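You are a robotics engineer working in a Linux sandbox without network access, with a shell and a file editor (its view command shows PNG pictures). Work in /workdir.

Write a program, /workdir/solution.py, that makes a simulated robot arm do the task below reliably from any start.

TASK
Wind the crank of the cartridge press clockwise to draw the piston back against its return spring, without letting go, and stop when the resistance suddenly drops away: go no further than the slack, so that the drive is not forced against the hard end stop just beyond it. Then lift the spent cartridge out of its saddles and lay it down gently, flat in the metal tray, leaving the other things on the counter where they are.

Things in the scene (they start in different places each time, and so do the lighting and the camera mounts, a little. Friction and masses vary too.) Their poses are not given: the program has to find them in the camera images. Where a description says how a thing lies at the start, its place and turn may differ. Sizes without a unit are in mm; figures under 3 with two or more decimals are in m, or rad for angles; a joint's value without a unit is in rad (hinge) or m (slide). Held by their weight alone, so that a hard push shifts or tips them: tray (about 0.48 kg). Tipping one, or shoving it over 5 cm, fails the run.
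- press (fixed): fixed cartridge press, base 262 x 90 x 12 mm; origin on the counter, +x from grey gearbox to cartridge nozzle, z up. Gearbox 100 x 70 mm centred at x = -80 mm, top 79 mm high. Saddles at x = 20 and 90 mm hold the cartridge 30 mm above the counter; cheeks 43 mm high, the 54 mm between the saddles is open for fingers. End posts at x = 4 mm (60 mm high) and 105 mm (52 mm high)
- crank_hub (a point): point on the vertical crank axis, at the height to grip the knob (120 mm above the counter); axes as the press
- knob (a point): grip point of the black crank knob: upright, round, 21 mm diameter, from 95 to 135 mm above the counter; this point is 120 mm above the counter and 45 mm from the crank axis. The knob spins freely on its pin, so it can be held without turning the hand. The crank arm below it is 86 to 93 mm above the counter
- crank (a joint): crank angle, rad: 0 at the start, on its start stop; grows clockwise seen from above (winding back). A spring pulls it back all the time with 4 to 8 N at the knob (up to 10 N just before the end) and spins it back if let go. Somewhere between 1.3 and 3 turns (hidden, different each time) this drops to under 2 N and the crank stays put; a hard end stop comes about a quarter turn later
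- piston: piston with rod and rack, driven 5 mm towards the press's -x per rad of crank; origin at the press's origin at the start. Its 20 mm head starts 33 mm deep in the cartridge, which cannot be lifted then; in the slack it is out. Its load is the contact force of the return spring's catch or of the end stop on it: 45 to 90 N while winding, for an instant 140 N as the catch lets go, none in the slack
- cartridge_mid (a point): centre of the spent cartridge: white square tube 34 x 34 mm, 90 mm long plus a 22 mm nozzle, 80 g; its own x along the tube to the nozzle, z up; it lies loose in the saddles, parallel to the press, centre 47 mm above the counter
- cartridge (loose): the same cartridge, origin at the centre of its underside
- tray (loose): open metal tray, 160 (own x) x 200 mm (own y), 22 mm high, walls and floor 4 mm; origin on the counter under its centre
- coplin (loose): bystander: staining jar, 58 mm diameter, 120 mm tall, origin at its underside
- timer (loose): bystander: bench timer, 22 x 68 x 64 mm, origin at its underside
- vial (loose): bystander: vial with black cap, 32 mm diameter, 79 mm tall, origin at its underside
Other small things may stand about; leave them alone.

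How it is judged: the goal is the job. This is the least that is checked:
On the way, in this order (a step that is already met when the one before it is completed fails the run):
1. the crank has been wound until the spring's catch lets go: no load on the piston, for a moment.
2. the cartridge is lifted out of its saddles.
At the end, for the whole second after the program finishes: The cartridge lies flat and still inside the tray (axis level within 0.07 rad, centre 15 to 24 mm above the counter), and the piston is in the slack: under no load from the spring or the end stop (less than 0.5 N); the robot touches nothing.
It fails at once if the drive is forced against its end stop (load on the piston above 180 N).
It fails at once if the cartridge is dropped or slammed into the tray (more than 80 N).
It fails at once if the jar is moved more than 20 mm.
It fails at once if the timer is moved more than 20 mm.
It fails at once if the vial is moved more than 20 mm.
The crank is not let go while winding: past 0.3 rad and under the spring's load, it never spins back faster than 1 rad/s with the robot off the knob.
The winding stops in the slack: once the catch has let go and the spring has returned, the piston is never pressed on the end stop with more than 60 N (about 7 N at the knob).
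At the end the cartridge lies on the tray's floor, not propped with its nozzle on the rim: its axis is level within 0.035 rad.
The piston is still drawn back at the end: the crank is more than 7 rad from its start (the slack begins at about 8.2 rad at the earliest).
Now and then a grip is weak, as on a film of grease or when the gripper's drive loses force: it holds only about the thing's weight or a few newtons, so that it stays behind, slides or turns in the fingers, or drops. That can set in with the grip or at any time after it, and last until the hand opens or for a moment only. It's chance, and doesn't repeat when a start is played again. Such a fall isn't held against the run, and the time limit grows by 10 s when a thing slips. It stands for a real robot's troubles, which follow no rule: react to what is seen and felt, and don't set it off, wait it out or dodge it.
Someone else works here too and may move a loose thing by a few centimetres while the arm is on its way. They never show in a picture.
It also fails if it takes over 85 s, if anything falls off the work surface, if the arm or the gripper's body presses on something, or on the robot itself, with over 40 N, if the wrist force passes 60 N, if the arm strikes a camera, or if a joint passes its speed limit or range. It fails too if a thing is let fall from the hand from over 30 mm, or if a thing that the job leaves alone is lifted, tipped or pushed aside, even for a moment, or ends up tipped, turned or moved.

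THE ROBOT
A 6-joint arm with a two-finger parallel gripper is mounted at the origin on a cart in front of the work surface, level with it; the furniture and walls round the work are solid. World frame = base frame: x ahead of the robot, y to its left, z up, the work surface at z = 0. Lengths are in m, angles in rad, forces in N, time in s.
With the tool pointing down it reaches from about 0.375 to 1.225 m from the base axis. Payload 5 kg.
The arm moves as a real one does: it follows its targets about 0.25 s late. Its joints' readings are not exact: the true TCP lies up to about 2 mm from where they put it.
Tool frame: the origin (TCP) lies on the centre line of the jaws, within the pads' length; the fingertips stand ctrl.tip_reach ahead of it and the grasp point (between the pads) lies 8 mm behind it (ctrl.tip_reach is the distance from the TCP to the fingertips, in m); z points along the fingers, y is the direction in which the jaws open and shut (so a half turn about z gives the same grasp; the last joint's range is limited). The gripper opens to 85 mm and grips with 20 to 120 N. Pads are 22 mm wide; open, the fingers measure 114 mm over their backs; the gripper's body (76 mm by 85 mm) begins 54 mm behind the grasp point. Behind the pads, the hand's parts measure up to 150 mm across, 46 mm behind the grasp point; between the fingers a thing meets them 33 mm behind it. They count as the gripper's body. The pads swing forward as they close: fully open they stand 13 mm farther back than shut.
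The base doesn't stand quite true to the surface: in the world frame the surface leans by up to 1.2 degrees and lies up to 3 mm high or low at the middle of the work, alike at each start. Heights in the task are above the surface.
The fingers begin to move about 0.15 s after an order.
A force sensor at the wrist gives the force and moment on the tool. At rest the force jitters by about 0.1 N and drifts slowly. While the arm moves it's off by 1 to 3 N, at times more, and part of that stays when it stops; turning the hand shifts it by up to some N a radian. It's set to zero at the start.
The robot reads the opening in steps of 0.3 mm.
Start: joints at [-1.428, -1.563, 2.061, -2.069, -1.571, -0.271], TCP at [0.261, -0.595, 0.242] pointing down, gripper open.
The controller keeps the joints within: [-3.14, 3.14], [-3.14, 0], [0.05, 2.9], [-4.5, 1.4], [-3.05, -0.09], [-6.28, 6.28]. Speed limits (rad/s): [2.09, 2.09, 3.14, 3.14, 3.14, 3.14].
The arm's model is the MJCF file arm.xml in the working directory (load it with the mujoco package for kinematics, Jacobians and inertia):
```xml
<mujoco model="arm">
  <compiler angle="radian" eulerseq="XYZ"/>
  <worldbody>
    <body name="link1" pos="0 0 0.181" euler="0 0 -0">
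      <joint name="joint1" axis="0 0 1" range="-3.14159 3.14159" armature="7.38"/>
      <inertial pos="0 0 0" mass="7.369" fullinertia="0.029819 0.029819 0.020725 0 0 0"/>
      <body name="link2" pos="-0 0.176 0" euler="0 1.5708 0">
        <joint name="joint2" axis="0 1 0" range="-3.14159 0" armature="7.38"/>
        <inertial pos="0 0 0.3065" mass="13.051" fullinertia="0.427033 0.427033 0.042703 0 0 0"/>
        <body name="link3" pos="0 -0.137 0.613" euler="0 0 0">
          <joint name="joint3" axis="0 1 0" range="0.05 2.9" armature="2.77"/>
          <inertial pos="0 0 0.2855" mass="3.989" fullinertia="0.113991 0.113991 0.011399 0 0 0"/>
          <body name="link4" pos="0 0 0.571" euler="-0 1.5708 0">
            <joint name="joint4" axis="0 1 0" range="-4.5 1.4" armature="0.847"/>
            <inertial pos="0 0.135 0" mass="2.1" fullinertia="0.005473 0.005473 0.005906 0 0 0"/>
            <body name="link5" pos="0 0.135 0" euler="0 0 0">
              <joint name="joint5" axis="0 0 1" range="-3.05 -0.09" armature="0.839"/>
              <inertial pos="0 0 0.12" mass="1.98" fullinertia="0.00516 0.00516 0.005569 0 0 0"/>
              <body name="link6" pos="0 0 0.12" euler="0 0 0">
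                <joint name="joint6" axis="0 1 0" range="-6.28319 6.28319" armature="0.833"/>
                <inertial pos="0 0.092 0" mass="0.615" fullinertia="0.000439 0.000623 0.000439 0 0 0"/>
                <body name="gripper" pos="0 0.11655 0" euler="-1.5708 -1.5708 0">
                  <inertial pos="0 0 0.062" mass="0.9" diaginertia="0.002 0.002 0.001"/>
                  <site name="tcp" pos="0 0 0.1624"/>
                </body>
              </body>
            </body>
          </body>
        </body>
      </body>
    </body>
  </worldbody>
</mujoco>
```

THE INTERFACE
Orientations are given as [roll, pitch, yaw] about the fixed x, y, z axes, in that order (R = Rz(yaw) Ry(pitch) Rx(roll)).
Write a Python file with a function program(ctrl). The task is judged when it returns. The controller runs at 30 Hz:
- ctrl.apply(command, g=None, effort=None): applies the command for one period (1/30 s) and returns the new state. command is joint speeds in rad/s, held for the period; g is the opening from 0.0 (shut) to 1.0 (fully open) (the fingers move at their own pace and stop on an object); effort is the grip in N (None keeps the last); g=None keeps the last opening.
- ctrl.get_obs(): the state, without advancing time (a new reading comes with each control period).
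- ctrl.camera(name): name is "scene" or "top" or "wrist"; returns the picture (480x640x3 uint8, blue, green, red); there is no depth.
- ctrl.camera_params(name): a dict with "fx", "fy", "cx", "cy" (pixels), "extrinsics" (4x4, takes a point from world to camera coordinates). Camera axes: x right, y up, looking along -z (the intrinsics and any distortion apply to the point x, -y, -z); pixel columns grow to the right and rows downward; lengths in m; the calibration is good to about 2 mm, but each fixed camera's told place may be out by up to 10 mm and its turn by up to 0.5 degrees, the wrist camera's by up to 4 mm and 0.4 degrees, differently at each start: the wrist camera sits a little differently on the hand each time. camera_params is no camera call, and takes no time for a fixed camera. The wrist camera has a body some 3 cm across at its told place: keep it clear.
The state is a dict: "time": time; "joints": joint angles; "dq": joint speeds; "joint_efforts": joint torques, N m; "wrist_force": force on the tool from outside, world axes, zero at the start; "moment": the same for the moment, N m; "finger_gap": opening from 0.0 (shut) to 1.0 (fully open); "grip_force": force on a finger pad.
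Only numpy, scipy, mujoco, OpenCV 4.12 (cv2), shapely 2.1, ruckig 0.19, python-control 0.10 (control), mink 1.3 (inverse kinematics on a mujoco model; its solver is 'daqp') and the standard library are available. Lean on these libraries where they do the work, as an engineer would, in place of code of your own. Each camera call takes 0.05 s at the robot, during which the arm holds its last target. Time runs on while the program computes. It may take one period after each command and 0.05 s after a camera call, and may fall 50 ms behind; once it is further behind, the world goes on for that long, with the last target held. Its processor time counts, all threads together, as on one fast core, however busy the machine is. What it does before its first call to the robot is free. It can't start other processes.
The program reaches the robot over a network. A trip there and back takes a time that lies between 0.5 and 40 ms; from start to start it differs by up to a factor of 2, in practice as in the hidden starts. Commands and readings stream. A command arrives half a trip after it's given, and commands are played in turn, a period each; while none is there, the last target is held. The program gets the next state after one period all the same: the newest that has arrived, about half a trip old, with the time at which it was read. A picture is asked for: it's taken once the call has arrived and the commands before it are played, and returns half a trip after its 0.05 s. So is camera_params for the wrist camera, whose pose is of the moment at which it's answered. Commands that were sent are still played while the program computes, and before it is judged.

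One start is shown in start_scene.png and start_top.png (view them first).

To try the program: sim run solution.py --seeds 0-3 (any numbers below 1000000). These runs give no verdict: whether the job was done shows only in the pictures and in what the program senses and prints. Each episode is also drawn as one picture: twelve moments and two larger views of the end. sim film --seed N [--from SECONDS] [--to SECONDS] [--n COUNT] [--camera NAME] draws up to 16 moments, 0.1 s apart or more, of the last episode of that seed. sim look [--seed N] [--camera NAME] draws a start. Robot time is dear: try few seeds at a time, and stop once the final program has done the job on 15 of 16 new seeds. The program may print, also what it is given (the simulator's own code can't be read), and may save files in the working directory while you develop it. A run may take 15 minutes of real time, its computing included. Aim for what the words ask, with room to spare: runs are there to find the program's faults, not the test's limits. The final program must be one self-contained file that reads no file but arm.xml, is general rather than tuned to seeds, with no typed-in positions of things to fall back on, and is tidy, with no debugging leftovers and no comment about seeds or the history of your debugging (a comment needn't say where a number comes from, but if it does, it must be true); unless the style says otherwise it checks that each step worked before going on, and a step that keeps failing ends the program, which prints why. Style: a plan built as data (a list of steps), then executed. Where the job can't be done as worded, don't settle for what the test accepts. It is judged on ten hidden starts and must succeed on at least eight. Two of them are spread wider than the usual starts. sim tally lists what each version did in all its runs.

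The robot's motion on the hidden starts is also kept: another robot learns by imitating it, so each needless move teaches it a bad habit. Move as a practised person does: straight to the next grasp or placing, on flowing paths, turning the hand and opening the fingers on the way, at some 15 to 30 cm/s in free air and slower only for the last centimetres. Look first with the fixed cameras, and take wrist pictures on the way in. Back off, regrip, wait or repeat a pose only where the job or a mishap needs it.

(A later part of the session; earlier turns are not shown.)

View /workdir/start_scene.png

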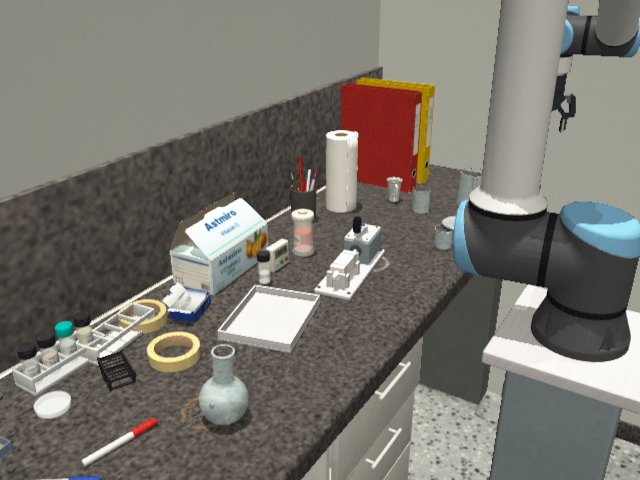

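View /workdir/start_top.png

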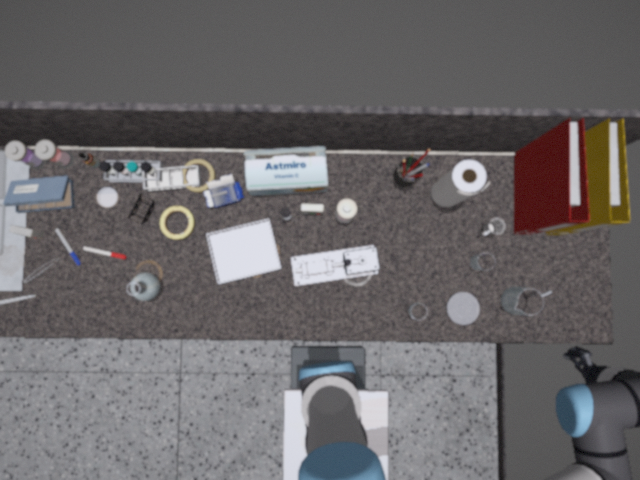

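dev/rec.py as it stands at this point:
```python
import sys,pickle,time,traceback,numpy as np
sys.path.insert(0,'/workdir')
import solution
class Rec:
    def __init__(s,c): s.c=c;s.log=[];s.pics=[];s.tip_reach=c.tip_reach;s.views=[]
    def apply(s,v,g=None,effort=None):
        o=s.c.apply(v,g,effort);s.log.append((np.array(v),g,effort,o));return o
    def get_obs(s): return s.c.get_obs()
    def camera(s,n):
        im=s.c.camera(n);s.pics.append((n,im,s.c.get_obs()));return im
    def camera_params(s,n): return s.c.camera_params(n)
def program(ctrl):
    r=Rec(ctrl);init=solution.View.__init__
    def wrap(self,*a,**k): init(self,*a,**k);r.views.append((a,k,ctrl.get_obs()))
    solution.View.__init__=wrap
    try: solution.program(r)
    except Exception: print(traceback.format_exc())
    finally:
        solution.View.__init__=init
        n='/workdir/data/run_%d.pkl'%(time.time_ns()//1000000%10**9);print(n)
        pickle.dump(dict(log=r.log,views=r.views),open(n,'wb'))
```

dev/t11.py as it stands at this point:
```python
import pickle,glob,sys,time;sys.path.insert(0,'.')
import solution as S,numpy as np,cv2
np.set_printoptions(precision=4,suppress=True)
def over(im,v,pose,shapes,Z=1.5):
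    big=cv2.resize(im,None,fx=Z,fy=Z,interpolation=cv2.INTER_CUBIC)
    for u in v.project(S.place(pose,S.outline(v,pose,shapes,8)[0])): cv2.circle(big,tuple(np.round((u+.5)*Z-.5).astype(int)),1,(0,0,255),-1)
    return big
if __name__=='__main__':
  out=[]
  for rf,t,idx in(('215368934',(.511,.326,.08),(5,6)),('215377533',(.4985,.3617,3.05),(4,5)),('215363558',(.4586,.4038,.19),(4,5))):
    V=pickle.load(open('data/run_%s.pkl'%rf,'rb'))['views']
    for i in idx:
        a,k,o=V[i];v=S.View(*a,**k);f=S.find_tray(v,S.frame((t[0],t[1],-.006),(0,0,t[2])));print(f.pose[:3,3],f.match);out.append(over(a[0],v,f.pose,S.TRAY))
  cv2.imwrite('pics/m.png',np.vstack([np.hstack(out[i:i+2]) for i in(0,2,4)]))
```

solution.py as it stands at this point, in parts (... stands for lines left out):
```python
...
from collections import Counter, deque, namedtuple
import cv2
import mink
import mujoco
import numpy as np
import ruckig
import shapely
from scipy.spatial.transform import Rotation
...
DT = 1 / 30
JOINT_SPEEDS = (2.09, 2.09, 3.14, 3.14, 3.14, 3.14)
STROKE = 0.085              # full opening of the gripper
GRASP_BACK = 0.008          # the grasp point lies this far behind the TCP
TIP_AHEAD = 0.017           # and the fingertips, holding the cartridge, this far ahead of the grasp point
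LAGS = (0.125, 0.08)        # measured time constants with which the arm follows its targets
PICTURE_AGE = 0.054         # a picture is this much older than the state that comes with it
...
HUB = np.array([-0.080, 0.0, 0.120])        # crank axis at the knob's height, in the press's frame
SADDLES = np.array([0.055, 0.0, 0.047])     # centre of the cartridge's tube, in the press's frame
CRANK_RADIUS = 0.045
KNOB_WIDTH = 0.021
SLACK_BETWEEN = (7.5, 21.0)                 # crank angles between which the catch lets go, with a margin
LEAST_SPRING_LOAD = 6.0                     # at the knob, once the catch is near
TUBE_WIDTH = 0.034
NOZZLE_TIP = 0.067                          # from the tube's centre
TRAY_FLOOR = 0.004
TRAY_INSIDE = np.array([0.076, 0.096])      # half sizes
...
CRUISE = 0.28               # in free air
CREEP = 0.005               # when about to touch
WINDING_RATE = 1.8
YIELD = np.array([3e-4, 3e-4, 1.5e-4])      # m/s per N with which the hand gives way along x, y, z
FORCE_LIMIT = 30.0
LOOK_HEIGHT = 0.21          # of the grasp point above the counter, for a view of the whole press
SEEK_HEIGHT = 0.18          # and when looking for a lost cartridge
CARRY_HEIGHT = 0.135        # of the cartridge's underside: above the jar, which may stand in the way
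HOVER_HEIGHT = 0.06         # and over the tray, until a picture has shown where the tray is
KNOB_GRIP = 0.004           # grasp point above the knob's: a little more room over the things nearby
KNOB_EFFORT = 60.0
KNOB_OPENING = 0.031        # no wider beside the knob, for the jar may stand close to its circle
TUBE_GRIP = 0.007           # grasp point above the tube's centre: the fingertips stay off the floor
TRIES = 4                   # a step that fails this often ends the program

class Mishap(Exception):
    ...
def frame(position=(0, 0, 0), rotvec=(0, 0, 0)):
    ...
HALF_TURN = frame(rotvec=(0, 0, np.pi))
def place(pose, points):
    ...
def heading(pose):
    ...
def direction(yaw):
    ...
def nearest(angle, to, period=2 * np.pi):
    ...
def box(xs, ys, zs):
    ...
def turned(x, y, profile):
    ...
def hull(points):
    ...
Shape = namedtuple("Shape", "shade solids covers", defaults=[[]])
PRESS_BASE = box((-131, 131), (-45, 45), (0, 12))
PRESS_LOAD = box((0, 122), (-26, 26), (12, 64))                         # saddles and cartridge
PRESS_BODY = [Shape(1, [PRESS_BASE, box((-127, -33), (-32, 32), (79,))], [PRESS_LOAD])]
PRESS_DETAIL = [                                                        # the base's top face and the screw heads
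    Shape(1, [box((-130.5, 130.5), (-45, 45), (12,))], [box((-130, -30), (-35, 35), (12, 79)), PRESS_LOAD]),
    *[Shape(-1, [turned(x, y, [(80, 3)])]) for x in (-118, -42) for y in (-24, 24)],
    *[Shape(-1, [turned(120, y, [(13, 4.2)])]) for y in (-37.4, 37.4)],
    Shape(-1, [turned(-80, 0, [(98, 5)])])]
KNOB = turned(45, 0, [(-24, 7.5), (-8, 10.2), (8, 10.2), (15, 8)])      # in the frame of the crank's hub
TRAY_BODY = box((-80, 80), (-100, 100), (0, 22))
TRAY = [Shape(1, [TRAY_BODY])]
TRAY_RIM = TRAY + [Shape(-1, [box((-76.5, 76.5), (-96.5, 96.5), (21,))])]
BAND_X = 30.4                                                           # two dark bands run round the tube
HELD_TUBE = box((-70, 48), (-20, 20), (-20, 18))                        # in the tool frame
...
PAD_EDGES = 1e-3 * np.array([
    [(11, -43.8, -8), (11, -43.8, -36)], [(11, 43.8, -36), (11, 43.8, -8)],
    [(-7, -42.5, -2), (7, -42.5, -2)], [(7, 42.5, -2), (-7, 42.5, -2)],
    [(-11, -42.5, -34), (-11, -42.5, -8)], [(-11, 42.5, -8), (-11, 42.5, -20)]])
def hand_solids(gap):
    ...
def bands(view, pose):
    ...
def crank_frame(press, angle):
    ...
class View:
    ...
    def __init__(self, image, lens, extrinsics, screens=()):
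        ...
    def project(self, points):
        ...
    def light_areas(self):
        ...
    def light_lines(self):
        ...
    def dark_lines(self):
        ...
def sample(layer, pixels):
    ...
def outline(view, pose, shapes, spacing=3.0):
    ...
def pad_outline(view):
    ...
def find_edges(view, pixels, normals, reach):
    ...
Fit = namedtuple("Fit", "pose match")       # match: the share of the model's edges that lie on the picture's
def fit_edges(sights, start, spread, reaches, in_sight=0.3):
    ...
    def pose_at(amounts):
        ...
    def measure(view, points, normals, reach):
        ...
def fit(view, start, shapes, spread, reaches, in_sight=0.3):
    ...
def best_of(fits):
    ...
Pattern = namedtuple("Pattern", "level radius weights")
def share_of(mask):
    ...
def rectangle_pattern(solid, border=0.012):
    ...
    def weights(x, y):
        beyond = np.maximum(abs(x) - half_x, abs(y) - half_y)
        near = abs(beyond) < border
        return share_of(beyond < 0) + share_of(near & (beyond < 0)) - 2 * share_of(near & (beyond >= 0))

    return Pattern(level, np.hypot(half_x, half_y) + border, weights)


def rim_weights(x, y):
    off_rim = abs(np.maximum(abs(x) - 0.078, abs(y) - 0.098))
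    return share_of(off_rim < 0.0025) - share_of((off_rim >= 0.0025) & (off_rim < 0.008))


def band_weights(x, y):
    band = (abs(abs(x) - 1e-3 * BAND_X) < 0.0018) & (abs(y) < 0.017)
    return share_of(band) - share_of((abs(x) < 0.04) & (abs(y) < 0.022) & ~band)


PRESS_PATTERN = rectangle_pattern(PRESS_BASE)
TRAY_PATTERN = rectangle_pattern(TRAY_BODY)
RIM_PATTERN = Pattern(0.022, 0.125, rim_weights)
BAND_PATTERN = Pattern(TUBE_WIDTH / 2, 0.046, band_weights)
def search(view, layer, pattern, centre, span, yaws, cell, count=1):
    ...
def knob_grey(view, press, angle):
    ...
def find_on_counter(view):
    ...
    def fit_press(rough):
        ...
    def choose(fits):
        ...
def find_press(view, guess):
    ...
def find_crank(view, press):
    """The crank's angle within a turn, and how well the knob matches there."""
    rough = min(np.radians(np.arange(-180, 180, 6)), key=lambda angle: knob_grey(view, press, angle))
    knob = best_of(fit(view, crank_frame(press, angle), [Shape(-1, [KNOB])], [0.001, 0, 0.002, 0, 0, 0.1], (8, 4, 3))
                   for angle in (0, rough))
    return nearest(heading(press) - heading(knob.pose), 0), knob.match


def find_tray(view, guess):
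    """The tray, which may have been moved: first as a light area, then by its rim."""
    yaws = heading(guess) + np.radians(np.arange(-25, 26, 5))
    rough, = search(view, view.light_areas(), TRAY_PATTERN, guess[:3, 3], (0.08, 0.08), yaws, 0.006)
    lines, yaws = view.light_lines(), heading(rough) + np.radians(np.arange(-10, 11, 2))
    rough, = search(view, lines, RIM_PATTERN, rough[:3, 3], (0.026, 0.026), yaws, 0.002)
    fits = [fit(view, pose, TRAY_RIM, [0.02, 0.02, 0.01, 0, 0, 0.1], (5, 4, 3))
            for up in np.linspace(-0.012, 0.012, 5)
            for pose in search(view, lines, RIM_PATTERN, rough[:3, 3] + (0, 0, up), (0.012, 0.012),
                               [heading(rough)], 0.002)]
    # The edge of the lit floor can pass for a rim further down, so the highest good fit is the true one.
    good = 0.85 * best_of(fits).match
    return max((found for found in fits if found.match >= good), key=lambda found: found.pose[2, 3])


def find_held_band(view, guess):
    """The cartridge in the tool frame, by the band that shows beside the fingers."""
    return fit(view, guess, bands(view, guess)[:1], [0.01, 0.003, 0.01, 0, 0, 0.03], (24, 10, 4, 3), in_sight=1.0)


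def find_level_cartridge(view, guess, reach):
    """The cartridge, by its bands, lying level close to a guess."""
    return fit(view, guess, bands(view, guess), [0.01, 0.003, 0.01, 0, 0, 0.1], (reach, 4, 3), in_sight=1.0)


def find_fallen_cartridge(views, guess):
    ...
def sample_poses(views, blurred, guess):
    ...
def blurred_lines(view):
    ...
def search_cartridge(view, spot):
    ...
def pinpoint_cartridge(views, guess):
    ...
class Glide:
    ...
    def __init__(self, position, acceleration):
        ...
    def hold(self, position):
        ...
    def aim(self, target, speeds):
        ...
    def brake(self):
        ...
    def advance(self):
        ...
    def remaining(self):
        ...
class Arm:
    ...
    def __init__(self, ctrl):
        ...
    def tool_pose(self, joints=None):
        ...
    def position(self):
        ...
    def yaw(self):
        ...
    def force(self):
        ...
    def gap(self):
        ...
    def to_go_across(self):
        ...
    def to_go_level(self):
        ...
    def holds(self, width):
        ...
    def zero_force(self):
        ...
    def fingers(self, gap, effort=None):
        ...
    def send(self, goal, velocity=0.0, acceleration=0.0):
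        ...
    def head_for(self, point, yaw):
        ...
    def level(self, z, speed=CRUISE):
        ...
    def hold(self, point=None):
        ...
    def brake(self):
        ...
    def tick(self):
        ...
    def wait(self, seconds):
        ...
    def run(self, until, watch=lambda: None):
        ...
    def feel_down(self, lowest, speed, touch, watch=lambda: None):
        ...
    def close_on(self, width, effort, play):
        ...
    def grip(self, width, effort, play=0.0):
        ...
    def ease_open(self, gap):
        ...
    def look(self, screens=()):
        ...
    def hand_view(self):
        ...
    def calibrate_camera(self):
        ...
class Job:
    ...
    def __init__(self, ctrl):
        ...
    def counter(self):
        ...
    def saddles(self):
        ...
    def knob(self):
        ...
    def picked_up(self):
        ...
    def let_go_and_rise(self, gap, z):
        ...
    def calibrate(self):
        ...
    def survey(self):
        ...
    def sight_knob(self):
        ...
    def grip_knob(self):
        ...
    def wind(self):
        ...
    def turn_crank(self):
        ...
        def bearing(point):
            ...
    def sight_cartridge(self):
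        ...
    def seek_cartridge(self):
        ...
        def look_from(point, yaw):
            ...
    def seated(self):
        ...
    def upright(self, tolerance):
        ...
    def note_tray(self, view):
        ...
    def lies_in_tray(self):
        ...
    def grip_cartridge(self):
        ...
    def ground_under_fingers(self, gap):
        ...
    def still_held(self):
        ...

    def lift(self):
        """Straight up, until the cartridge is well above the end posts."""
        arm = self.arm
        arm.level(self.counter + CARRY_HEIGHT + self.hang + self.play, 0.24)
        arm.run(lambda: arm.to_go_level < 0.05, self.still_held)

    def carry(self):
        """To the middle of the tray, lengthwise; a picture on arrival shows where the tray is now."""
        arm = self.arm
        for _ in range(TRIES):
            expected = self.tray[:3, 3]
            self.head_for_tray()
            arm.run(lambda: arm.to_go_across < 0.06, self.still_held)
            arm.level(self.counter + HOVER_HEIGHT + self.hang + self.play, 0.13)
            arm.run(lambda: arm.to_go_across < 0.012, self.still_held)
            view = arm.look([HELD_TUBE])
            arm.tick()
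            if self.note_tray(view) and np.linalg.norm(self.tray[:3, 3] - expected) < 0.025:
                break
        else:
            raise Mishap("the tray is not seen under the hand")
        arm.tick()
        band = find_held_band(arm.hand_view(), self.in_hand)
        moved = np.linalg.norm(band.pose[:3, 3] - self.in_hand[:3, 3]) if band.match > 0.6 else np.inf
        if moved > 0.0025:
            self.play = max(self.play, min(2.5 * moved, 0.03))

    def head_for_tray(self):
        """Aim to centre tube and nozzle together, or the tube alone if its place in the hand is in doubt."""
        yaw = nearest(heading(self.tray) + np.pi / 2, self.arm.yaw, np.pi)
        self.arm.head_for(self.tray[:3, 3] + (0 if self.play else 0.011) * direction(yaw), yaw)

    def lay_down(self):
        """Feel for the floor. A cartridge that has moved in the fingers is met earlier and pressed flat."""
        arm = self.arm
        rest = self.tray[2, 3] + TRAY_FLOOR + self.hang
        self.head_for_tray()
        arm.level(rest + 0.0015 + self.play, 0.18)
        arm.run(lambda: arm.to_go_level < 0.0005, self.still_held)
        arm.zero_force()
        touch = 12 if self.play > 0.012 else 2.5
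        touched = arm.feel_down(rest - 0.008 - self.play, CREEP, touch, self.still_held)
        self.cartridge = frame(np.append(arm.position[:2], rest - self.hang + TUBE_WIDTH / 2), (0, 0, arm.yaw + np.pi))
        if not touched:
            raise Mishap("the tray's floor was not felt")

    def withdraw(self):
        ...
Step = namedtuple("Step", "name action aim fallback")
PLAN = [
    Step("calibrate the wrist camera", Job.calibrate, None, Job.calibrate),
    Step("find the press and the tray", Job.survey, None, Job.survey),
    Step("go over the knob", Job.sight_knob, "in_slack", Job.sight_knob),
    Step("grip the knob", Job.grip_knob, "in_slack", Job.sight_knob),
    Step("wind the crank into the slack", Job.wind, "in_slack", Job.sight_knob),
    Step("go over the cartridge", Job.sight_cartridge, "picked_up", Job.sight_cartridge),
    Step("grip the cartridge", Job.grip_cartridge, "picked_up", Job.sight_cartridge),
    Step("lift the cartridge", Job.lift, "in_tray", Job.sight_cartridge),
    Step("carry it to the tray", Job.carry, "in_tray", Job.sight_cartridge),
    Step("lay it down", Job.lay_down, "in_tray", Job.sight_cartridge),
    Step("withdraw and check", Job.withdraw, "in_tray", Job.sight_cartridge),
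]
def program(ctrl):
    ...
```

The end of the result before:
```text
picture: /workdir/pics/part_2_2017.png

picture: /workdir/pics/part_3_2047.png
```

```bash
cd /workdir; sim run dev/rec.py --seeds 2047 | head -5; cat > dev/t20.py <<'E'
import sys;sys.path.insert(0,'dev')
from t11 import *
out=[]
for rf in sorted(glob.glob('data/run*')):
    vs=[v for v in pickle.load(open(rf,'rb'))['views'] if len(v[0])==3 and v[0][1]['fx']<450 and v[2]['time']>5]
    if len(vs)!=2: continue
    g=S.frame((0,0,-.0007),(0,np.pi,0));a=S.find_held_band(S.View(*vs[0][0]),g);b=S.find_held_band(S.View(*vs[1][0]),a.pose)
    print(rf,(a.pose[:3,3]*1e3).round(1),round(a.match,2),((b.pose-a.pose)[:3,3]*1e3).round(1),round(b.match,2))
for v,f in zip(vs,(a,b)): w=S.View(*v[0]);out.append(over(v[0][0],w,f.pose,S.bands(w,f.pose)[:1],2.5)[400:1000,250:950])
cv2.imwrite('pics/m.png',np.hstack(out))
E
python dev/t20.py
```

View /workdir/pics/m.png

View /workdir/pics/part_2_2017.png

```text
seed 2047: ran (22.57 s, 0.17 s of it while the program computed)
  peaks (forces smoothed over 0.04 s; joint_speed as a share of its limit): {'wrist_N': 12.72, 'joint_speed': 0.29}; upsets: ['tray was moved 19 mm at 16.1 s']
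  printed:
    Done: the crank is in the slack after 13.7 rad, and the cartridge lies flat in the tray.
    /workdir/data/run_217137024.pkl
data/run_215621538.pkl [ 0.6  0.6 -5.5] 0.96 [ 0.   0.  -0.2] 0.95
data/run_215622793.pkl [ 1.5  0.8 -5.9] 0.98 [ 0.  -0.  -0.1] 0.98
data/run_215622885.pkl [  1.3   0.9 -10.1] 0.96 [-0.   0.1 -0.2] 0.96
data/run_215626566.pkl [ 0.4  0.4 -6.9] 0.84 [-0.1 -0.1  0.1] 0.95
data/run_215712209.pkl [ 2.3  1.4 -7.5] 0.95 [ 0.1  0.2 -0.3] 0.94
data/run_216201040.pkl [ 0.7  0.3 -4.1] 0.94 [-0.1  0.  14.1] 0.95
data/run_216585130.pkl [ 1.5  0.2 -4.8] 0.99 [ 0.1  0.1 -0.2] 0.98
data/run_216619622.pkl [ 1.5  1.  -6.6] 0.95 [ 0.  -0.  -0.1] 0.94
data/run_216619850.pkl [ 0.7  0.2 -2. ] 0.94 [ 0.5  0.2 -1.6] 0.98
data/run_216620896.pkl [ 0.7  0.4 -5.6] 0.96 [ 0.1  0.3 -0.5] 0.96
data/run_216623306.pkl [ 2.3  1.4 -8.8] 0.76 [ 0.2  0.1 -0.9] 0.95
data/run_217137024.pkl [ 1.1  1.  -7.1] 0.95 [ 0.4  1.9 -1.4] 0.88
```

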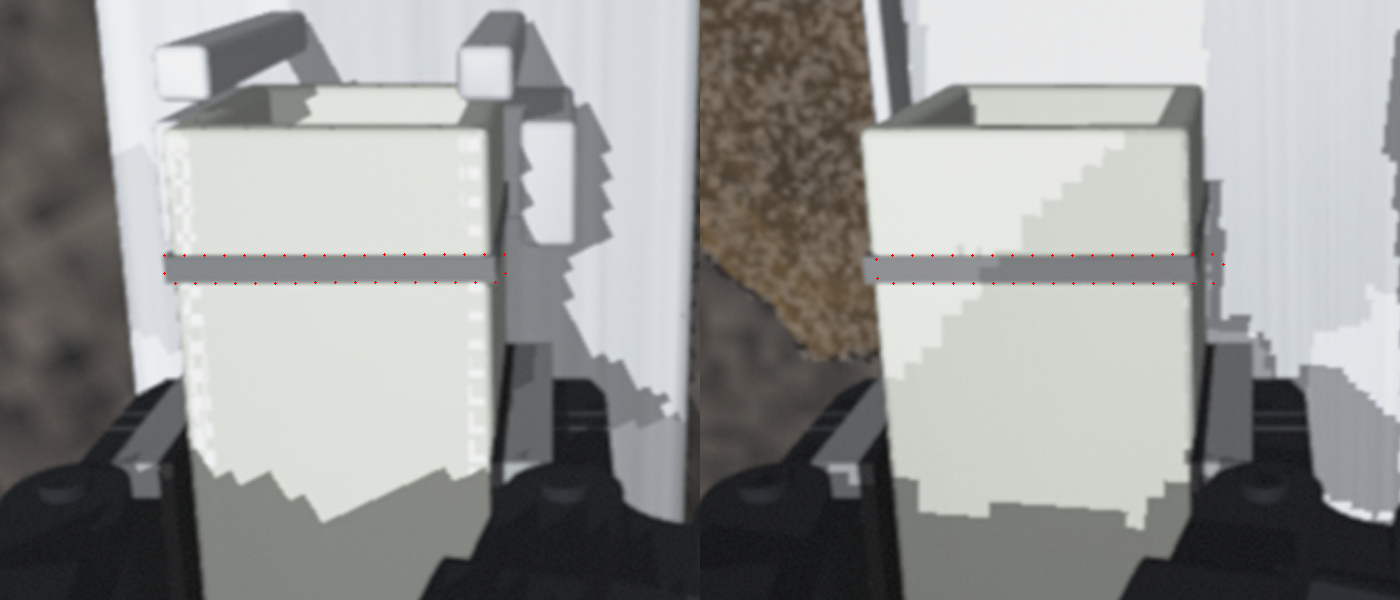

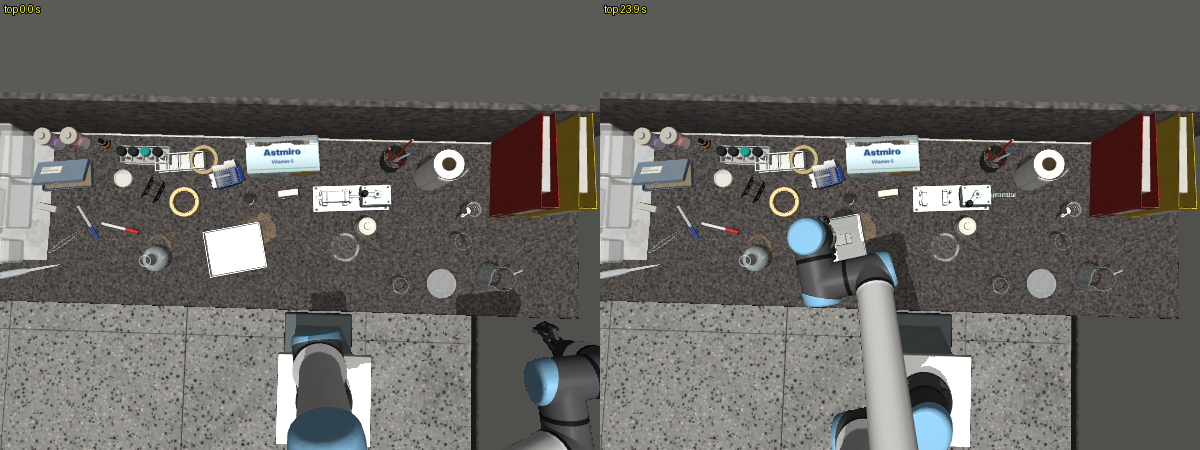

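```bash
cd /workdir; python - <<'E'
s=open('solution.py').read()
i=s.index("        band = find_held_band(arm.hand_view(), self.in_hand)");j=s.index("    def head_for_tray")
s=s[:i]+'''        self.play = max(self.play, min(2.5 * shift_in_hand(arm.hand_view(), self.in_hand), 0.03))

'''+s[j:]
s=s.replace('''def find_level_cartridge(''','''def shift_in_hand(view, gripped):
    """How far the held cartridge's band has moved from where it was gripped; infinite if it is not seen."""
    band = find_held_band(view, gripped)
    if band.match < 0.6:
        return np.inf
    before, now = (place(pose, 1e-3 * np.array([-BAND_X, 0, 17.5])) for pose in (gripped, band.pose))
    shift = np.linalg.norm(now - before)
    # The band's row is far surer than its distance, which hangs on what lies behind its ends.
    same_row = abs(view.project(now)[1] - view.project(before)[1]) < 1.5
    return 0.0 if same_row and shift < 0.006 else shift


def find_level_cartridge(''',1)
open('solution.py','w').write(s)
E
sed -i "s/,round(b.match,2))$/,round(b.match,2),S.shift_in_hand(S.View(*vs[1][0]),a.pose))/" dev/t20.py; python dev/t20.py | awk '{print $NF}' | xargs; awk 'length>120{print FNR}' solution.py; sim run solution.py --seeds 3000-3007 | grep -v "drawn\|printed"
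```

```text
0.0 0.0 0.0 0.0 0.0 0.014150136913149189 0.0 0.0 0.0 0.0 0.0 0.0
seed 3000: ran (21.86 s, 0.11 s of it while the program computed)
  peaks (forces smoothed over 0.04 s; joint_speed as a share of its limit): {'wrist_N': 15.21, 'joint_speed': 0.27}; upsets: ['tray was moved 17 mm at 14.9 s']
    Done: the crank is in the slack after 15.7 rad, and the cartridge lies flat in the tray.
seed 3001: ran (22.88 s, 0.1 s of it while the program computed)
  peaks (forces smoothed over 0.04 s; joint_speed as a share of its limit): {'wrist_N': 16.07, 'joint_speed': 0.28}
    Done: the crank is in the slack after 18.0 rad, and the cartridge lies flat in the tray.
seed 3002: ran (22.78 s, 0.11 s of it while the program computed)
  peaks (forces smoothed over 0.04 s; joint_speed as a share of its limit): {'wrist_N': 15.59, 'joint_speed': 0.33}
    Done: the crank is in the slack after 16.9 rad, and the cartridge lies flat in the tray.
seed 3003: ran (26.47 s, 0.11 s of it while the program computed)
  peaks (forces smoothed over 0.04 s; joint_speed as a share of its limit): {'wrist_N': 16.43, 'joint_speed': 0.33}
    21.5 s, 'lay it down' failed: the tray's floor was not felt
    Done: the crank is in the slack after 17.1 rad, and the cartridge lies flat in the tray.
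seed 3004: ran (27.92 s, 0.05 s of it while the program computed)
  peaks (forces smoothed over 0.04 s; joint_speed as a share of its limit): {'wrist_N': 16.45, 'joint_speed': 0.26}
    21.6 s, 'lay it down' failed: the tray's floor was not felt
    Done: the crank is in the slack after 16.0 rad, and the cartridge lies flat in the tray.
seed 3005: ran (19.64 s, 0.06 s of it while the program computed)
  peaks (forces smoothed over 0.04 s; joint_speed as a share of its limit): {'wrist_N': 14.7, 'joint_speed': 0.48}; upsets: ['tray was moved 35 mm at 14.5 s']
    Done: the crank is in the slack after 10.4 rad, and the cartridge lies flat in the tray.
seed 3006: ran (34.62 s, 0.28 s of it while the program computed)
  peaks (forces smoothed over 0.04 s; joint_speed as a share of its limit): {'wrist_N': 14.62, 'joint_speed': 0.3}; upsets: ['tray was moved 27 mm at 18.0 s']
    21.3 s, 'withdraw and check' failed: the cartridge is not seen flat in the tray
    Done: the crank is in the slack after 17.6 rad, and the cartridge lies flat in the tray.
seed 3007: ran (21.96 s, 0.1 s of it while the program computed)
  peaks (forces smoothed over 0.04 s; joint_speed as a share of its limit): {'wrist_N': 15.37, 'joint_speed': 0.24}; upsets: ['tray was moved 22 mm at 17.1 s']
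    Done: the crank is in the slack after 14.9 rad, and the cartridge lies flat in the tray.
8 run
```

```bash
cd /workdir; sim run dev/rec.py --seeds 3003,3004,3006 | grep -v "drawn\|printed\|peaks"; cat > dev/t21.py <<'E'
import sys;sys.path.insert(0,'dev')
from t11 import *
out=[];bo=S.best_of
for rf in sorted(glob.glob('data/run*'))[-3:]:
    V=pickle.load(open(rf,'rb'))['views'];a,k,o=[v for v in V if v[0][1]['fx']>450][0];p,t=S.find_on_counter(S.View(*a,**k));g=t.pose.copy();g[2,3]=-.006;print(rf);row=[]
    for a,k,o in [v for v in V if len(v[0])==4 and v[2]['time']>5][2:6]:
        def b(f):
            f=list(f);print([(round(x.pose[2,3]*1e3,1).item(),round(x.match,2).item()) for x in f],end=' ');return bo(f)
        S.best_of=b;v=S.View(*a,**k);f=S.find_tray(v,g);print(round(o['time'],1),f.pose[:3,3]);S.best_of=bo;row.append(over(a[0],v,f.pose,S.TRAY_RIM,1.4))
    out.append(np.hstack(row[:2]))
cv2.imwrite('pics/m.png',np.vstack(out))
E
python dev/t21.py
```

View /workdir/pics/m.png

```text
seed 3003: ran (26.52 s, 0.16 s of it while the program computed)
    21.5 s, 'lay it down' failed: the tray's floor was not felt
    Done: the crank is in the slack after 17.1 rad, and the cartridge lies flat in the tray.
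    /workdir/data/run_217293049.pkl
seed 3004: ran (23.86 s, 0.13 s of it while the program computed)
    Done: the crank is in the slack after 16.0 rad, and the cartridge lies flat in the tray.
    /workdir/data/run_217291735.pkl
seed 3006: ran (34.91 s, 0.41 s of it while the program computed)
    21.5 s, 'withdraw and check' failed: the cartridge is not seen flat in the tray
    Done: the crank is in the slack after 17.6 rad, and the cartridge lies flat in the tray.
    /workdir/data/run_217304257.pkl
3 run
data/run_217291735.pkl
[(-13.5, 0.74), (-15.5, 0.72), (-4.0, 0.8), (1.0, 0.79), (1.2, 0.77)] 18.8 [0.401  0.2831 0.0012]
[(-17.2, 0.7), (-12.3, 0.72), (-0.7, 0.93), (-0.7, 0.92), (-0.7, 0.93)] 22.5 [ 0.4021  0.2827 -0.0007]
data/run_217293049.pkl
[(-16.3, 0.93), (-16.3, 0.93), (-1.1, 0.99), (-1.1, 1.0), (6.0, 0.86)] 18.7 [0.476  0.3086 0.006 ]
[(-12.4, 0.82), (-12.4, 0.82), (-1.8, 0.94), (-1.8, 0.93), (-1.8, 0.93)] 22.1 [ 0.4739  0.3091 -0.0018]
[(-18.4, 0.66), (-12.5, 0.7), (-1.1, 0.84), (-1.1, 0.85), (-1.1, 0.85)] 25.1 [ 0.4741  0.3094 -0.0011]
data/run_217304257.pkl
[(-18.7, 0.53), (-16.1, 0.44), (-0.9, 0.61), (-0.9, 0.62), (-0.9, 0.61)] 18.7 [ 0.5878  0.3129 -0.0009]
[(-17.0, 0.79), (-12.3, 0.78), (-0.9, 0.92), (-0.9, 0.92), (-0.9, 0.92)] 21.5 [ 0.593   0.3297 -0.0009]
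[(-18.2, 0.59), (-17.9, 0.59), (-4.4, 0.61), (0.4, 0.86), (0.4, 0.87)] 22.2 [0.5931 0.3303 0.0004]
[(-18.4, 0.59), (-18.0, 0.59), (0.2, 0.89), (0.2, 0.88), (0.2, 0.89)] 22.8 [0.593  0.3304 0.0002]
```

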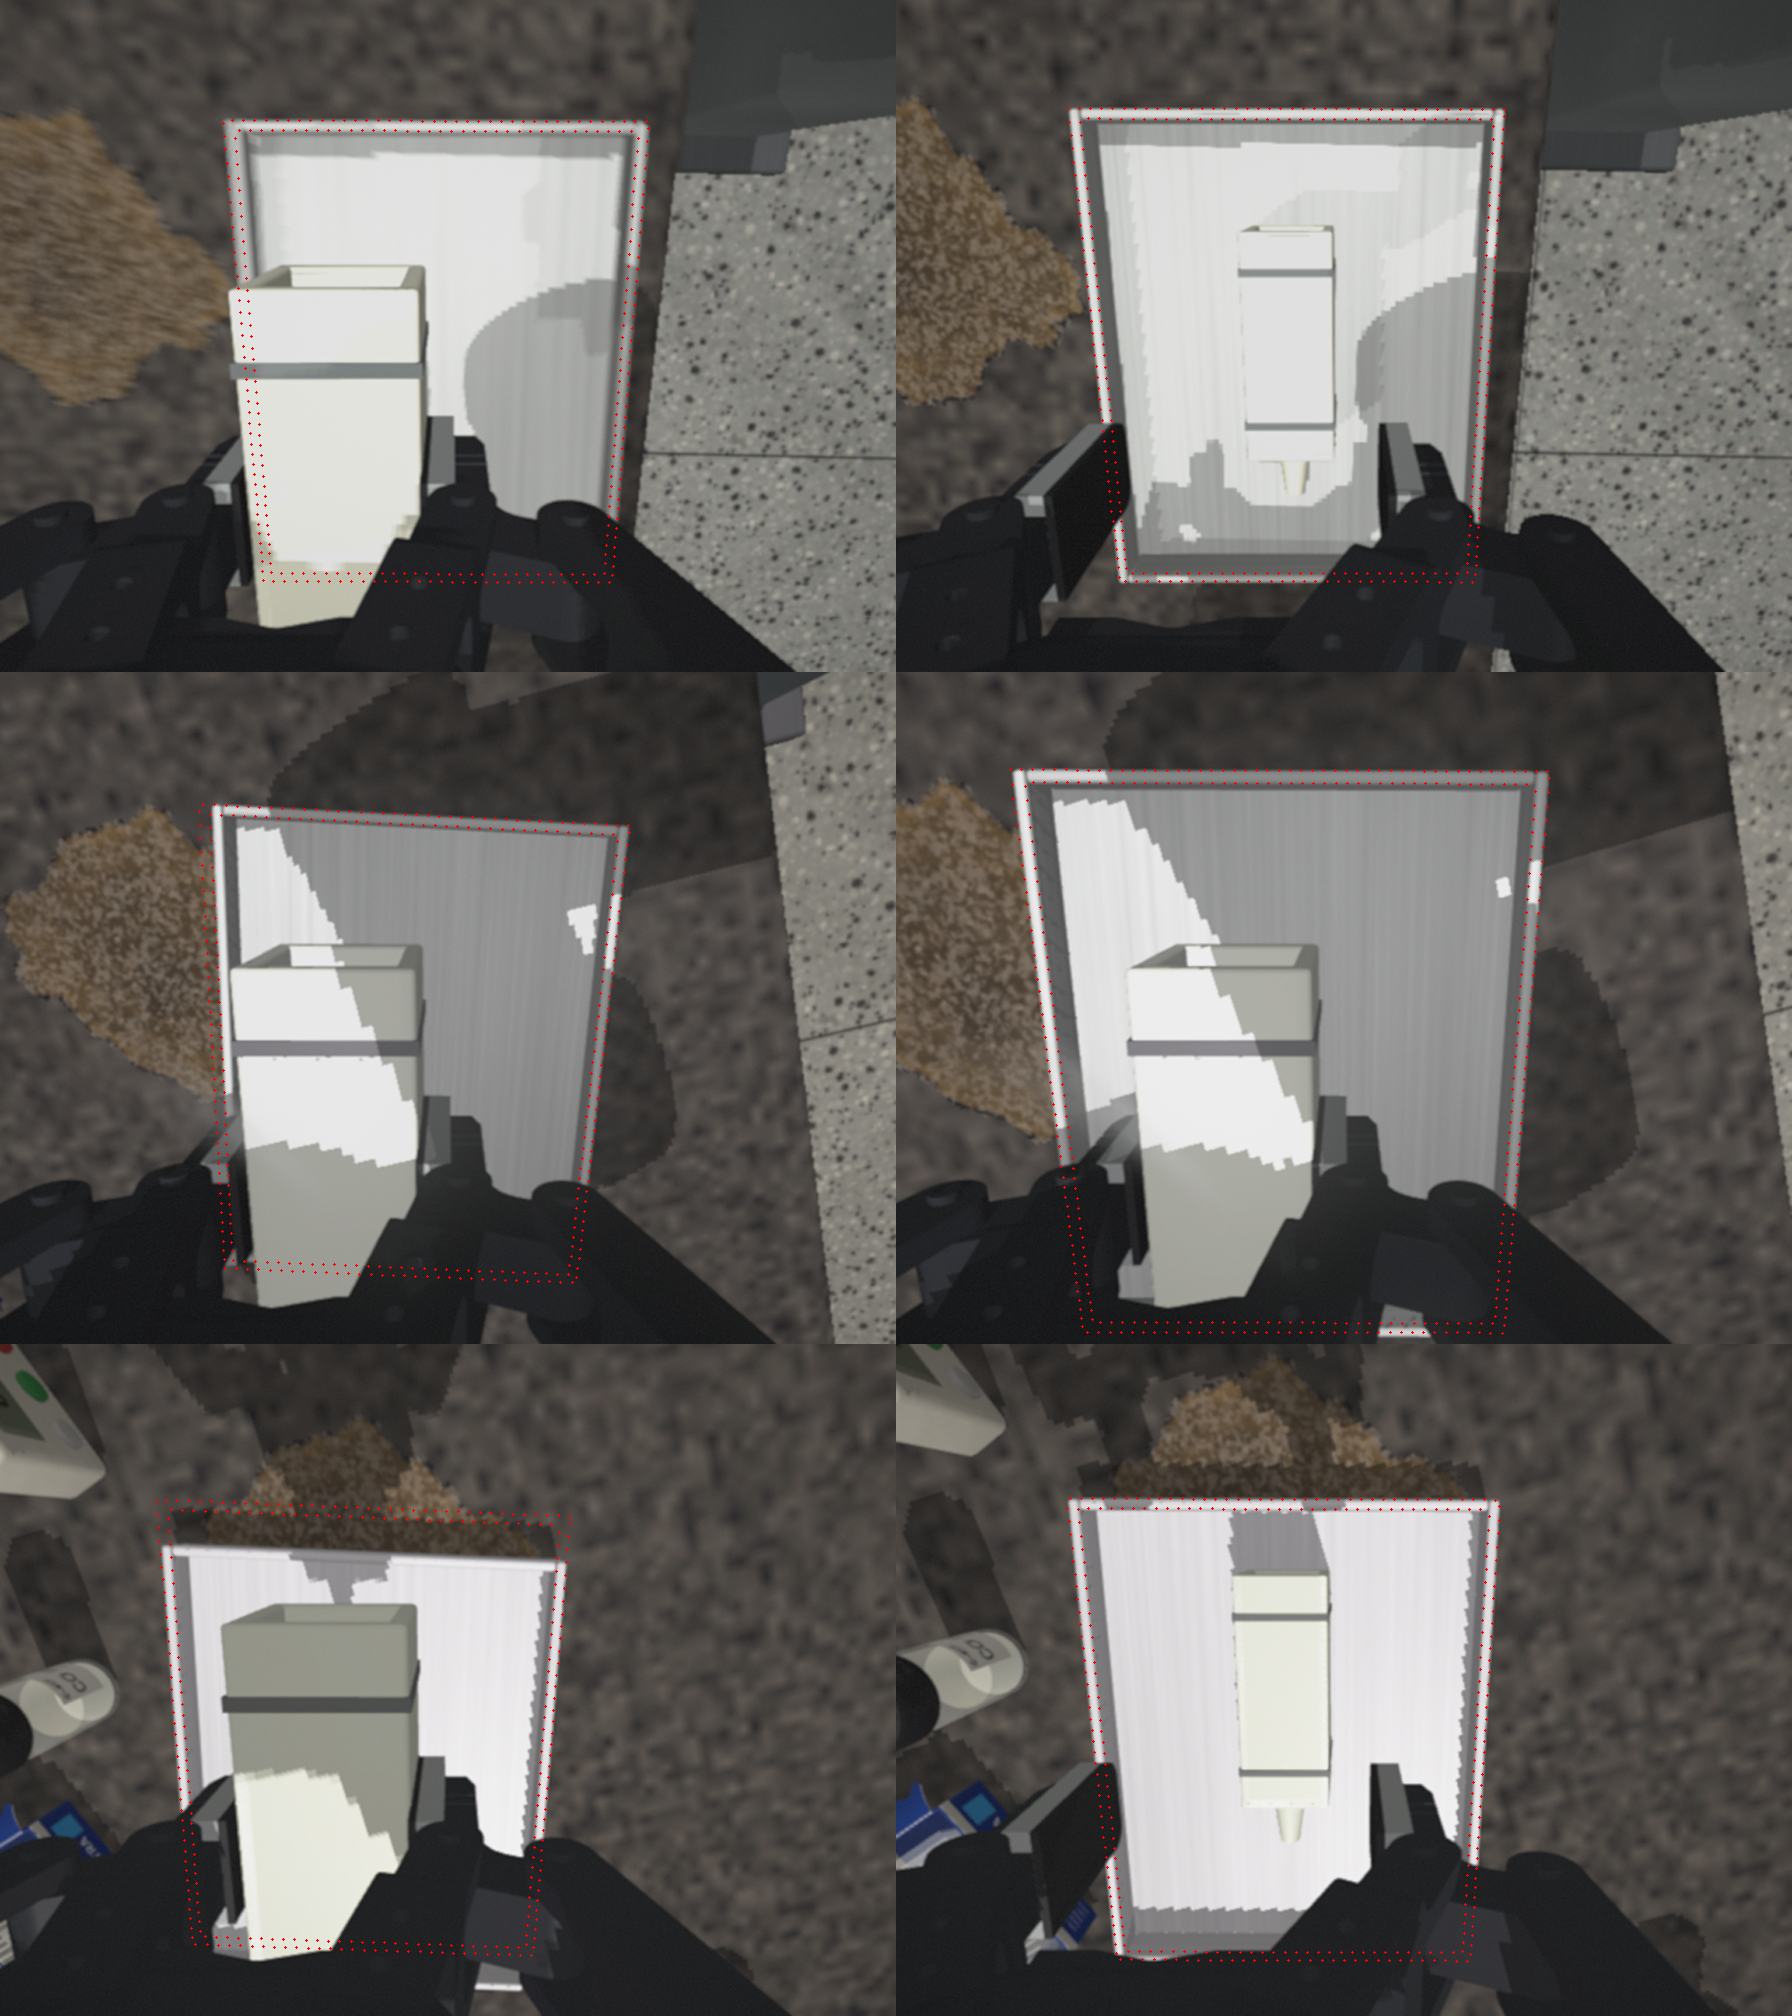

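```bash
cd /workdir; python - <<'E'
s=open('solution.py').read()
def rep(a,b):
    global s
    assert s.count(a)==1,a
    s=s.replace(a,b)
def between(a,b,new):
    global s
    i=s.index(a);j=s.index(b,i);s=s[:i]+new+s[j:]
between("def rim_weights","def band_weights",'''def rim_weights(x, y):
    beyond = np.maximum(abs(x) - 0.080, abs(y) - 0.100)
    return share_of((beyond > -0.0045) & (beyond < 0)) - share_of((beyond >= 0) & (beyond < 0.006))


''')
between("def find_tray","def find_held_band",'''def find_tray(view, guess):
    """The tray, which may have been moved: first as a light area, then by its rim.

    The edge of the lit floor can pass for a rim further down, so several heights are tried.
    """
    light = view.light_areas()
    rims = view.light_lines() + 0.5 * light
    yaws = heading(guess) + np.radians(np.arange(-25, 26, 5))
    rough, = search(view, light, TRAY_PATTERN, guess[:3, 3], (0.08, 0.08), yaws, 0.006)
    yaws = heading(rough) + np.radians(np.arange(-10, 11, 2))
    rough, = search(view, rims, RIM_PATTERN, rough[:3, 3], (0.026, 0.026), yaws, 0.002)
    return best_of(fit(view, pose, TRAY_RIM, [0.02, 0.02, 0.01, 0, 0, 0.1], (5, 4, 3))
                   for up in np.linspace(-0.012, 0.012, 5)
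                   for pose in search(view, rims, RIM_PATTERN, rough[:3, 3] + (0, 0, up), (0.012, 0.012),
                                      [heading(rough)], 0.002))


''')
between("    def carry(self):","    def head_for_tray",'''    def carry(self):
        """To the middle of the tray, lengthwise, with two pictures on the way down.

        The first shows where the tray is now; the second, with both side rims in sight, its height.
        """
        arm = self.arm
        self.head_for_tray()
        arm.run(lambda: arm.to_go_across < 0.06, self.still_held)
        arm.level(self.counter + HOVER_HEIGHT + self.hang + self.play, 0.14)
        arm.run(lambda: arm.to_go_across < 0.012, self.still_held)
        view = arm.look([HELD_TUBE])
        arm.tick()
        first_height = self.tray[2, 3] if self.note_tray(view) else -np.inf
        self.head_for_tray()
        arm.run(lambda: arm.to_go_across < 0.006 and arm.to_go_level < 0.025, self.still_held)
        view = arm.look([HELD_TUBE])
        arm.tick()
        if not self.note_tray(view):
            raise Mishap("the tray is not seen under the hand")
        self.tray[2, 3] = max(self.tray[2, 3], first_height - 0.003)       # if they disagree, err on the safe side
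        arm.tick()
        self.play = max(self.play, min(2.5 * shift_in_hand(arm.hand_view(), self.in_hand), 0.03))

''')
rep("HOVER_HEIGHT = 0.06 ","HOVER_HEIGHT = 0.05 ")
rep("rest - 0.008 - self.play","rest - 0.015 - self.play")
rep("        first_height = self.tray[2, 3] if self.note_tray(view) else -np.inf\n","        seen = self.note_tray(view)\n        first_height = self.tray[2, 3] if seen else -np.inf\n")
open('solution.py','w').write(s)
E
cat > dev/t22.py <<'E'
import sys;sys.path.insert(0,'dev')
from t11 import *
rng=np.random.default_rng(1);E=[]
for rf in sorted(glob.glob('data/run*')):
    V=[v for v in pickle.load(open(rf,'rb'))['views']];tv=[v for v in V if v[0][1]['fx']>450][0];g=S.find_on_counter(S.View(*tv[0]))[1].pose
    W=[v for v in V if len(v[0])==4 and v[2]['time']>5];held=[v for v in W if len(v[0][3])>5]
    if not held: continue
    ref=S.find_tray(S.View(*W[-1][0]),g)
    if ref.match<.75: continue
    line=[]
    for a,k,o in held[:2]+W[-1:]:
        v=S.View(*a);R=[]
        for _ in range(4):
            q=ref.pose@S.frame(rng.uniform(-1,1,3)*[.035,.035,.004]-[0,0,.005],(0,0,rng.uniform(-.15,.15)));f=S.find_tray(v,q);d=(f.pose-ref.pose)[:3,3]*1e3;R.append((np.hypot(*d[:2]),d[2],f.match))
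        R=np.array(R);line.append('xy %.1f z %.1f..%.1f m %.2f'%(R[:,0].max(),R[:,1].min(),R[:,1].max(),R[:,2].min()))
    print(rf[-13:-4],round(ref.pose[2,3]*1e3,1),' | '.join(line))
E
python dev/t22.py
```

```text
214870579 1.4 xy 5.5 z -2.3..-2.3 m 0.88 | xy 0.0 z -0.0..0.0 m 0.94
214873610 0.6 xy 4.5 z -1.7..-1.7 m 0.99 | xy 0.0 z -0.0..0.0 m 0.99
215334228 1.6 xy 1.2 z -0.8..-0.7 m 0.67 | xy 0.0 z -0.0..-0.0 m 0.93
215363558 0.1 xy 0.7 z -0.1..-0.1 m 0.99 | xy 0.0 z 0.9..0.9 m 0.98 | xy 0.0 z -0.0..0.0 m 1.00
215368934 -0.2 xy 1.3 z -0.3..-0.3 m 0.95 | xy 1.0 z -0.4..-0.3 m 0.93 | xy 0.0 z 0.0..0.0 m 0.97
215377533 -1.1 xy 0.6 z 0.6..0.6 m 0.96 | xy 0.2 z 0.2..0.2 m 0.95 | xy 0.0 z -0.0..0.0 m 0.91
215621538 0.0 xy 0.8 z 0.0..0.0 m 0.99 | xy 0.0 z 0.0..0.0 m 0.86
215622793 -0.8 xy 0.8 z 0.3..0.3 m 0.96 | xy 0.0 z 0.0..0.0 m 0.94
215622885 -0.1 xy 1.0 z -0.5..-0.4 m 0.96 | xy 0.0 z -0.0..0.0 m 0.89
215626566 -0.5 xy 1.0 z 0.3..0.3 m 0.93 | xy 0.0 z -0.0..-0.0 m 0.88
215712209 -1.1 xy 0.6 z -0.2..-0.2 m 0.96 | xy 0.0 z 0.0..0.0 m 0.93
215818105 -0.7 xy 0.5 z 0.0..0.0 m 0.99 | xy 0.0 z -0.0..0.0 m 0.95
215867014 0.1 xy 1.5 z -0.7..-0.6 m 0.74 | xy 0.4 z -0.9..-0.9 m 0.89 | xy 0.0 z -0.0..0.1 m 0.90
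216097816 -0.9 xy 0.1 z -0.5..-0.5 m 0.99 | xy 0.0 z -0.0..0.0 m 0.98
216098045 -0.6 xy 0.3 z -0.9..-0.9 m 0.99 | xy 0.0 z -0.0..0.0 m 0.92
216201040 -0.8 xy 0.9 z -0.3..-0.3 m 0.99 | xy 0.0 z -0.0..0.0 m 0.95
216365525 -0.6 xy 0.9 z -1.1..-0.9 m 0.74 | xy 0.0 z -0.0..0.0 m 0.87
216377584 0.1 xy 0.7 z -0.9..-0.9 m 0.97 | xy 0.3 z -0.4..-0.4 m 0.93 | xy 0.0 z -0.0..0.0 m 0.94
216435039 -0.8 xy 4.6 z -15.1..-14.8 m 0.89 | xy 0.3 z 0.0..0.0 m 0.99 | xy 0.0 z -0.0..0.0 m 0.94
216439656 0.1 xy 2.0 z -0.8..-0.7 m 0.82 | xy 6.8 z -17.4..-17.4 m 0.89 | xy 0.0 z -0.0..0.0 m 0.96
216585130 1.1 xy 0.0 z -0.7..-0.7 m 0.68 | xy 0.2 z -1.0..-0.9 m 0.86 | xy 0.0 z 0.0..0.0 m 0.89
216619622 -0.6 xy 0.5 z 0.2..0.3 m 0.99 | xy 0.0 z -0.0..-0.0 m 0.99
216619850 -1.1 xy 0.9 z -0.6..-0.6 m 0.97 | xy 0.7 z 0.3..0.3 m 0.95 | xy 0.1 z -0.1..-0.0 m 0.86
216620896 -0.7 xy 0.5 z 0.0..0.0 m 0.98 | xy 0.0 z -0.0..-0.0 m 0.99
216623306 0.3 xy 0.6 z -0.4..-0.4 m 0.77 | xy 0.0 z -0.0..0.0 m 0.99
217137024 -0.8 xy 0.8 z -0.2..-0.1 m 1.00 | xy 0.0 z -0.0..0.0 m 1.00
217291735 -0.7 xy 1.2 z 1.9..1.9 m 0.77 | xy 0.0 z 0.0..0.0 m 0.93
217293049 -1.1 xy 0.6 z -0.1..-0.0 m 1.00 | xy 0.4 z -0.7..-0.7 m 0.93 | xy 0.0 z 0.0..0.0 m 0.85
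217304257 -0.6 xy 1.1 z -0.2..-0.2 m 0.69 | xy 0.2 z -0.5..-0.4 m 0.99 | xy 0.0 z -0.0..0.2 m 0.83
```

```bash
cd /workdir; python - <<'E'
s=open('solution.py').read()
i=s.index("    return best_of(fit(view, pose, TRAY_RIM");j=s.index("def find_held_band")
s=s[:i]+'''    fits = [fit(view, pose, TRAY_RIM, [0.02, 0.02, 0.01, 0, 0, 0.1], (5, 4, 3))
            for up in np.linspace(-0.012, 0.012, 5)
            for pose in search(view, rims, RIM_PATTERN, rough[:3, 3] + (0, 0, up), (0.012, 0.012),
                               [heading(rough)], 0.002)]
    return max(fits, key=lambda found: found.match + 15 * found.pose[2, 3])


'''+s[j:]
s=s.replace("so several heights are tried.","so several heights are tried and the higher favoured.")
open('solution.py','w').write(s)
E
awk 'length>120{print FNR}' solution.py; python dev/t22.py | cut -c11- | sed 's/| xy 0.0 z -*0.0..-*0.[012] m ....$//'
```

```text
1.4 xy 5.5 z -2.3..-2.3 m 0.88 
0.6 xy 4.5 z -1.7..-1.7 m 0.99 
1.6 xy 1.2 z -0.8..-0.7 m 0.67 
0.1 xy 0.7 z -0.1..-0.1 m 0.99 | xy 0.0 z 0.9..0.9 m 0.98 
-0.2 xy 1.3 z -0.3..-0.3 m 0.95 | xy 1.0 z -0.4..-0.3 m 0.93 
-1.1 xy 0.6 z 0.6..0.6 m 0.96 | xy 0.2 z 0.2..0.2 m 0.95 
0.0 xy 0.8 z 0.0..0.0 m 0.99 
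-0.8 xy 0.8 z 0.3..0.3 m 0.96 
-0.1 xy 1.0 z -0.5..-0.4 m 0.96 
-0.5 xy 1.0 z 0.3..0.3 m 0.93 
-1.1 xy 0.6 z -0.2..-0.2 m 0.96 
-0.7 xy 0.5 z 0.0..0.0 m 0.99 
0.1 xy 1.5 z -0.7..-0.6 m 0.74 | xy 0.4 z -0.9..-0.9 m 0.89 
-0.9 xy 0.1 z -0.5..-0.5 m 0.99 
-0.6 xy 0.3 z -0.9..-0.9 m 0.99 
-0.8 xy 0.9 z -0.3..-0.3 m 0.99 
-0.6 xy 0.9 z -1.1..-0.9 m 0.74 
0.1 xy 0.7 z -0.9..-0.9 m 0.97 | xy 0.3 z -0.4..-0.4 m 0.93 
-0.8 xy 3.2 z -0.1..9.0 m 0.75 | xy 0.3 z 0.0..0.0 m 0.99 
0.1 xy 2.0 z -0.8..-0.7 m 0.82 | xy 3.0 z -1.1..7.2 m 0.73 
1.1 xy 0.0 z -0.7..-0.7 m 0.68 | xy 0.2 z -1.0..-0.9 m 0.86 
-0.6 xy 0.5 z 0.2..0.3 m 0.99 
-1.1 xy 0.9 z -0.6..-0.6 m 0.97 | xy 0.7 z 0.3..0.3 m 0.95 | xy 2.5 z -0.1..9.3 m 0.74
-0.7 xy 0.5 z 0.0..0.0 m 0.98 
0.3 xy 0.6 z -0.4..-0.4 m 0.77 
-0.8 xy 3.2 z -0.1..10.3 m 0.86 
-0.7 xy 2.1 z 1.9..11.0 m 0.72 
-1.1 xy 0.6 z -0.1..-0.0 m 1.00 | xy 0.4 z -0.7..-0.7 m 0.93 | xy 2.2 z 0.0..8.9 m 0.75
-0.6 xy 1.1 z -0.2..-0.2 m 0.69 | xy 0.2 z -0.5..-0.4 m 0.99
```

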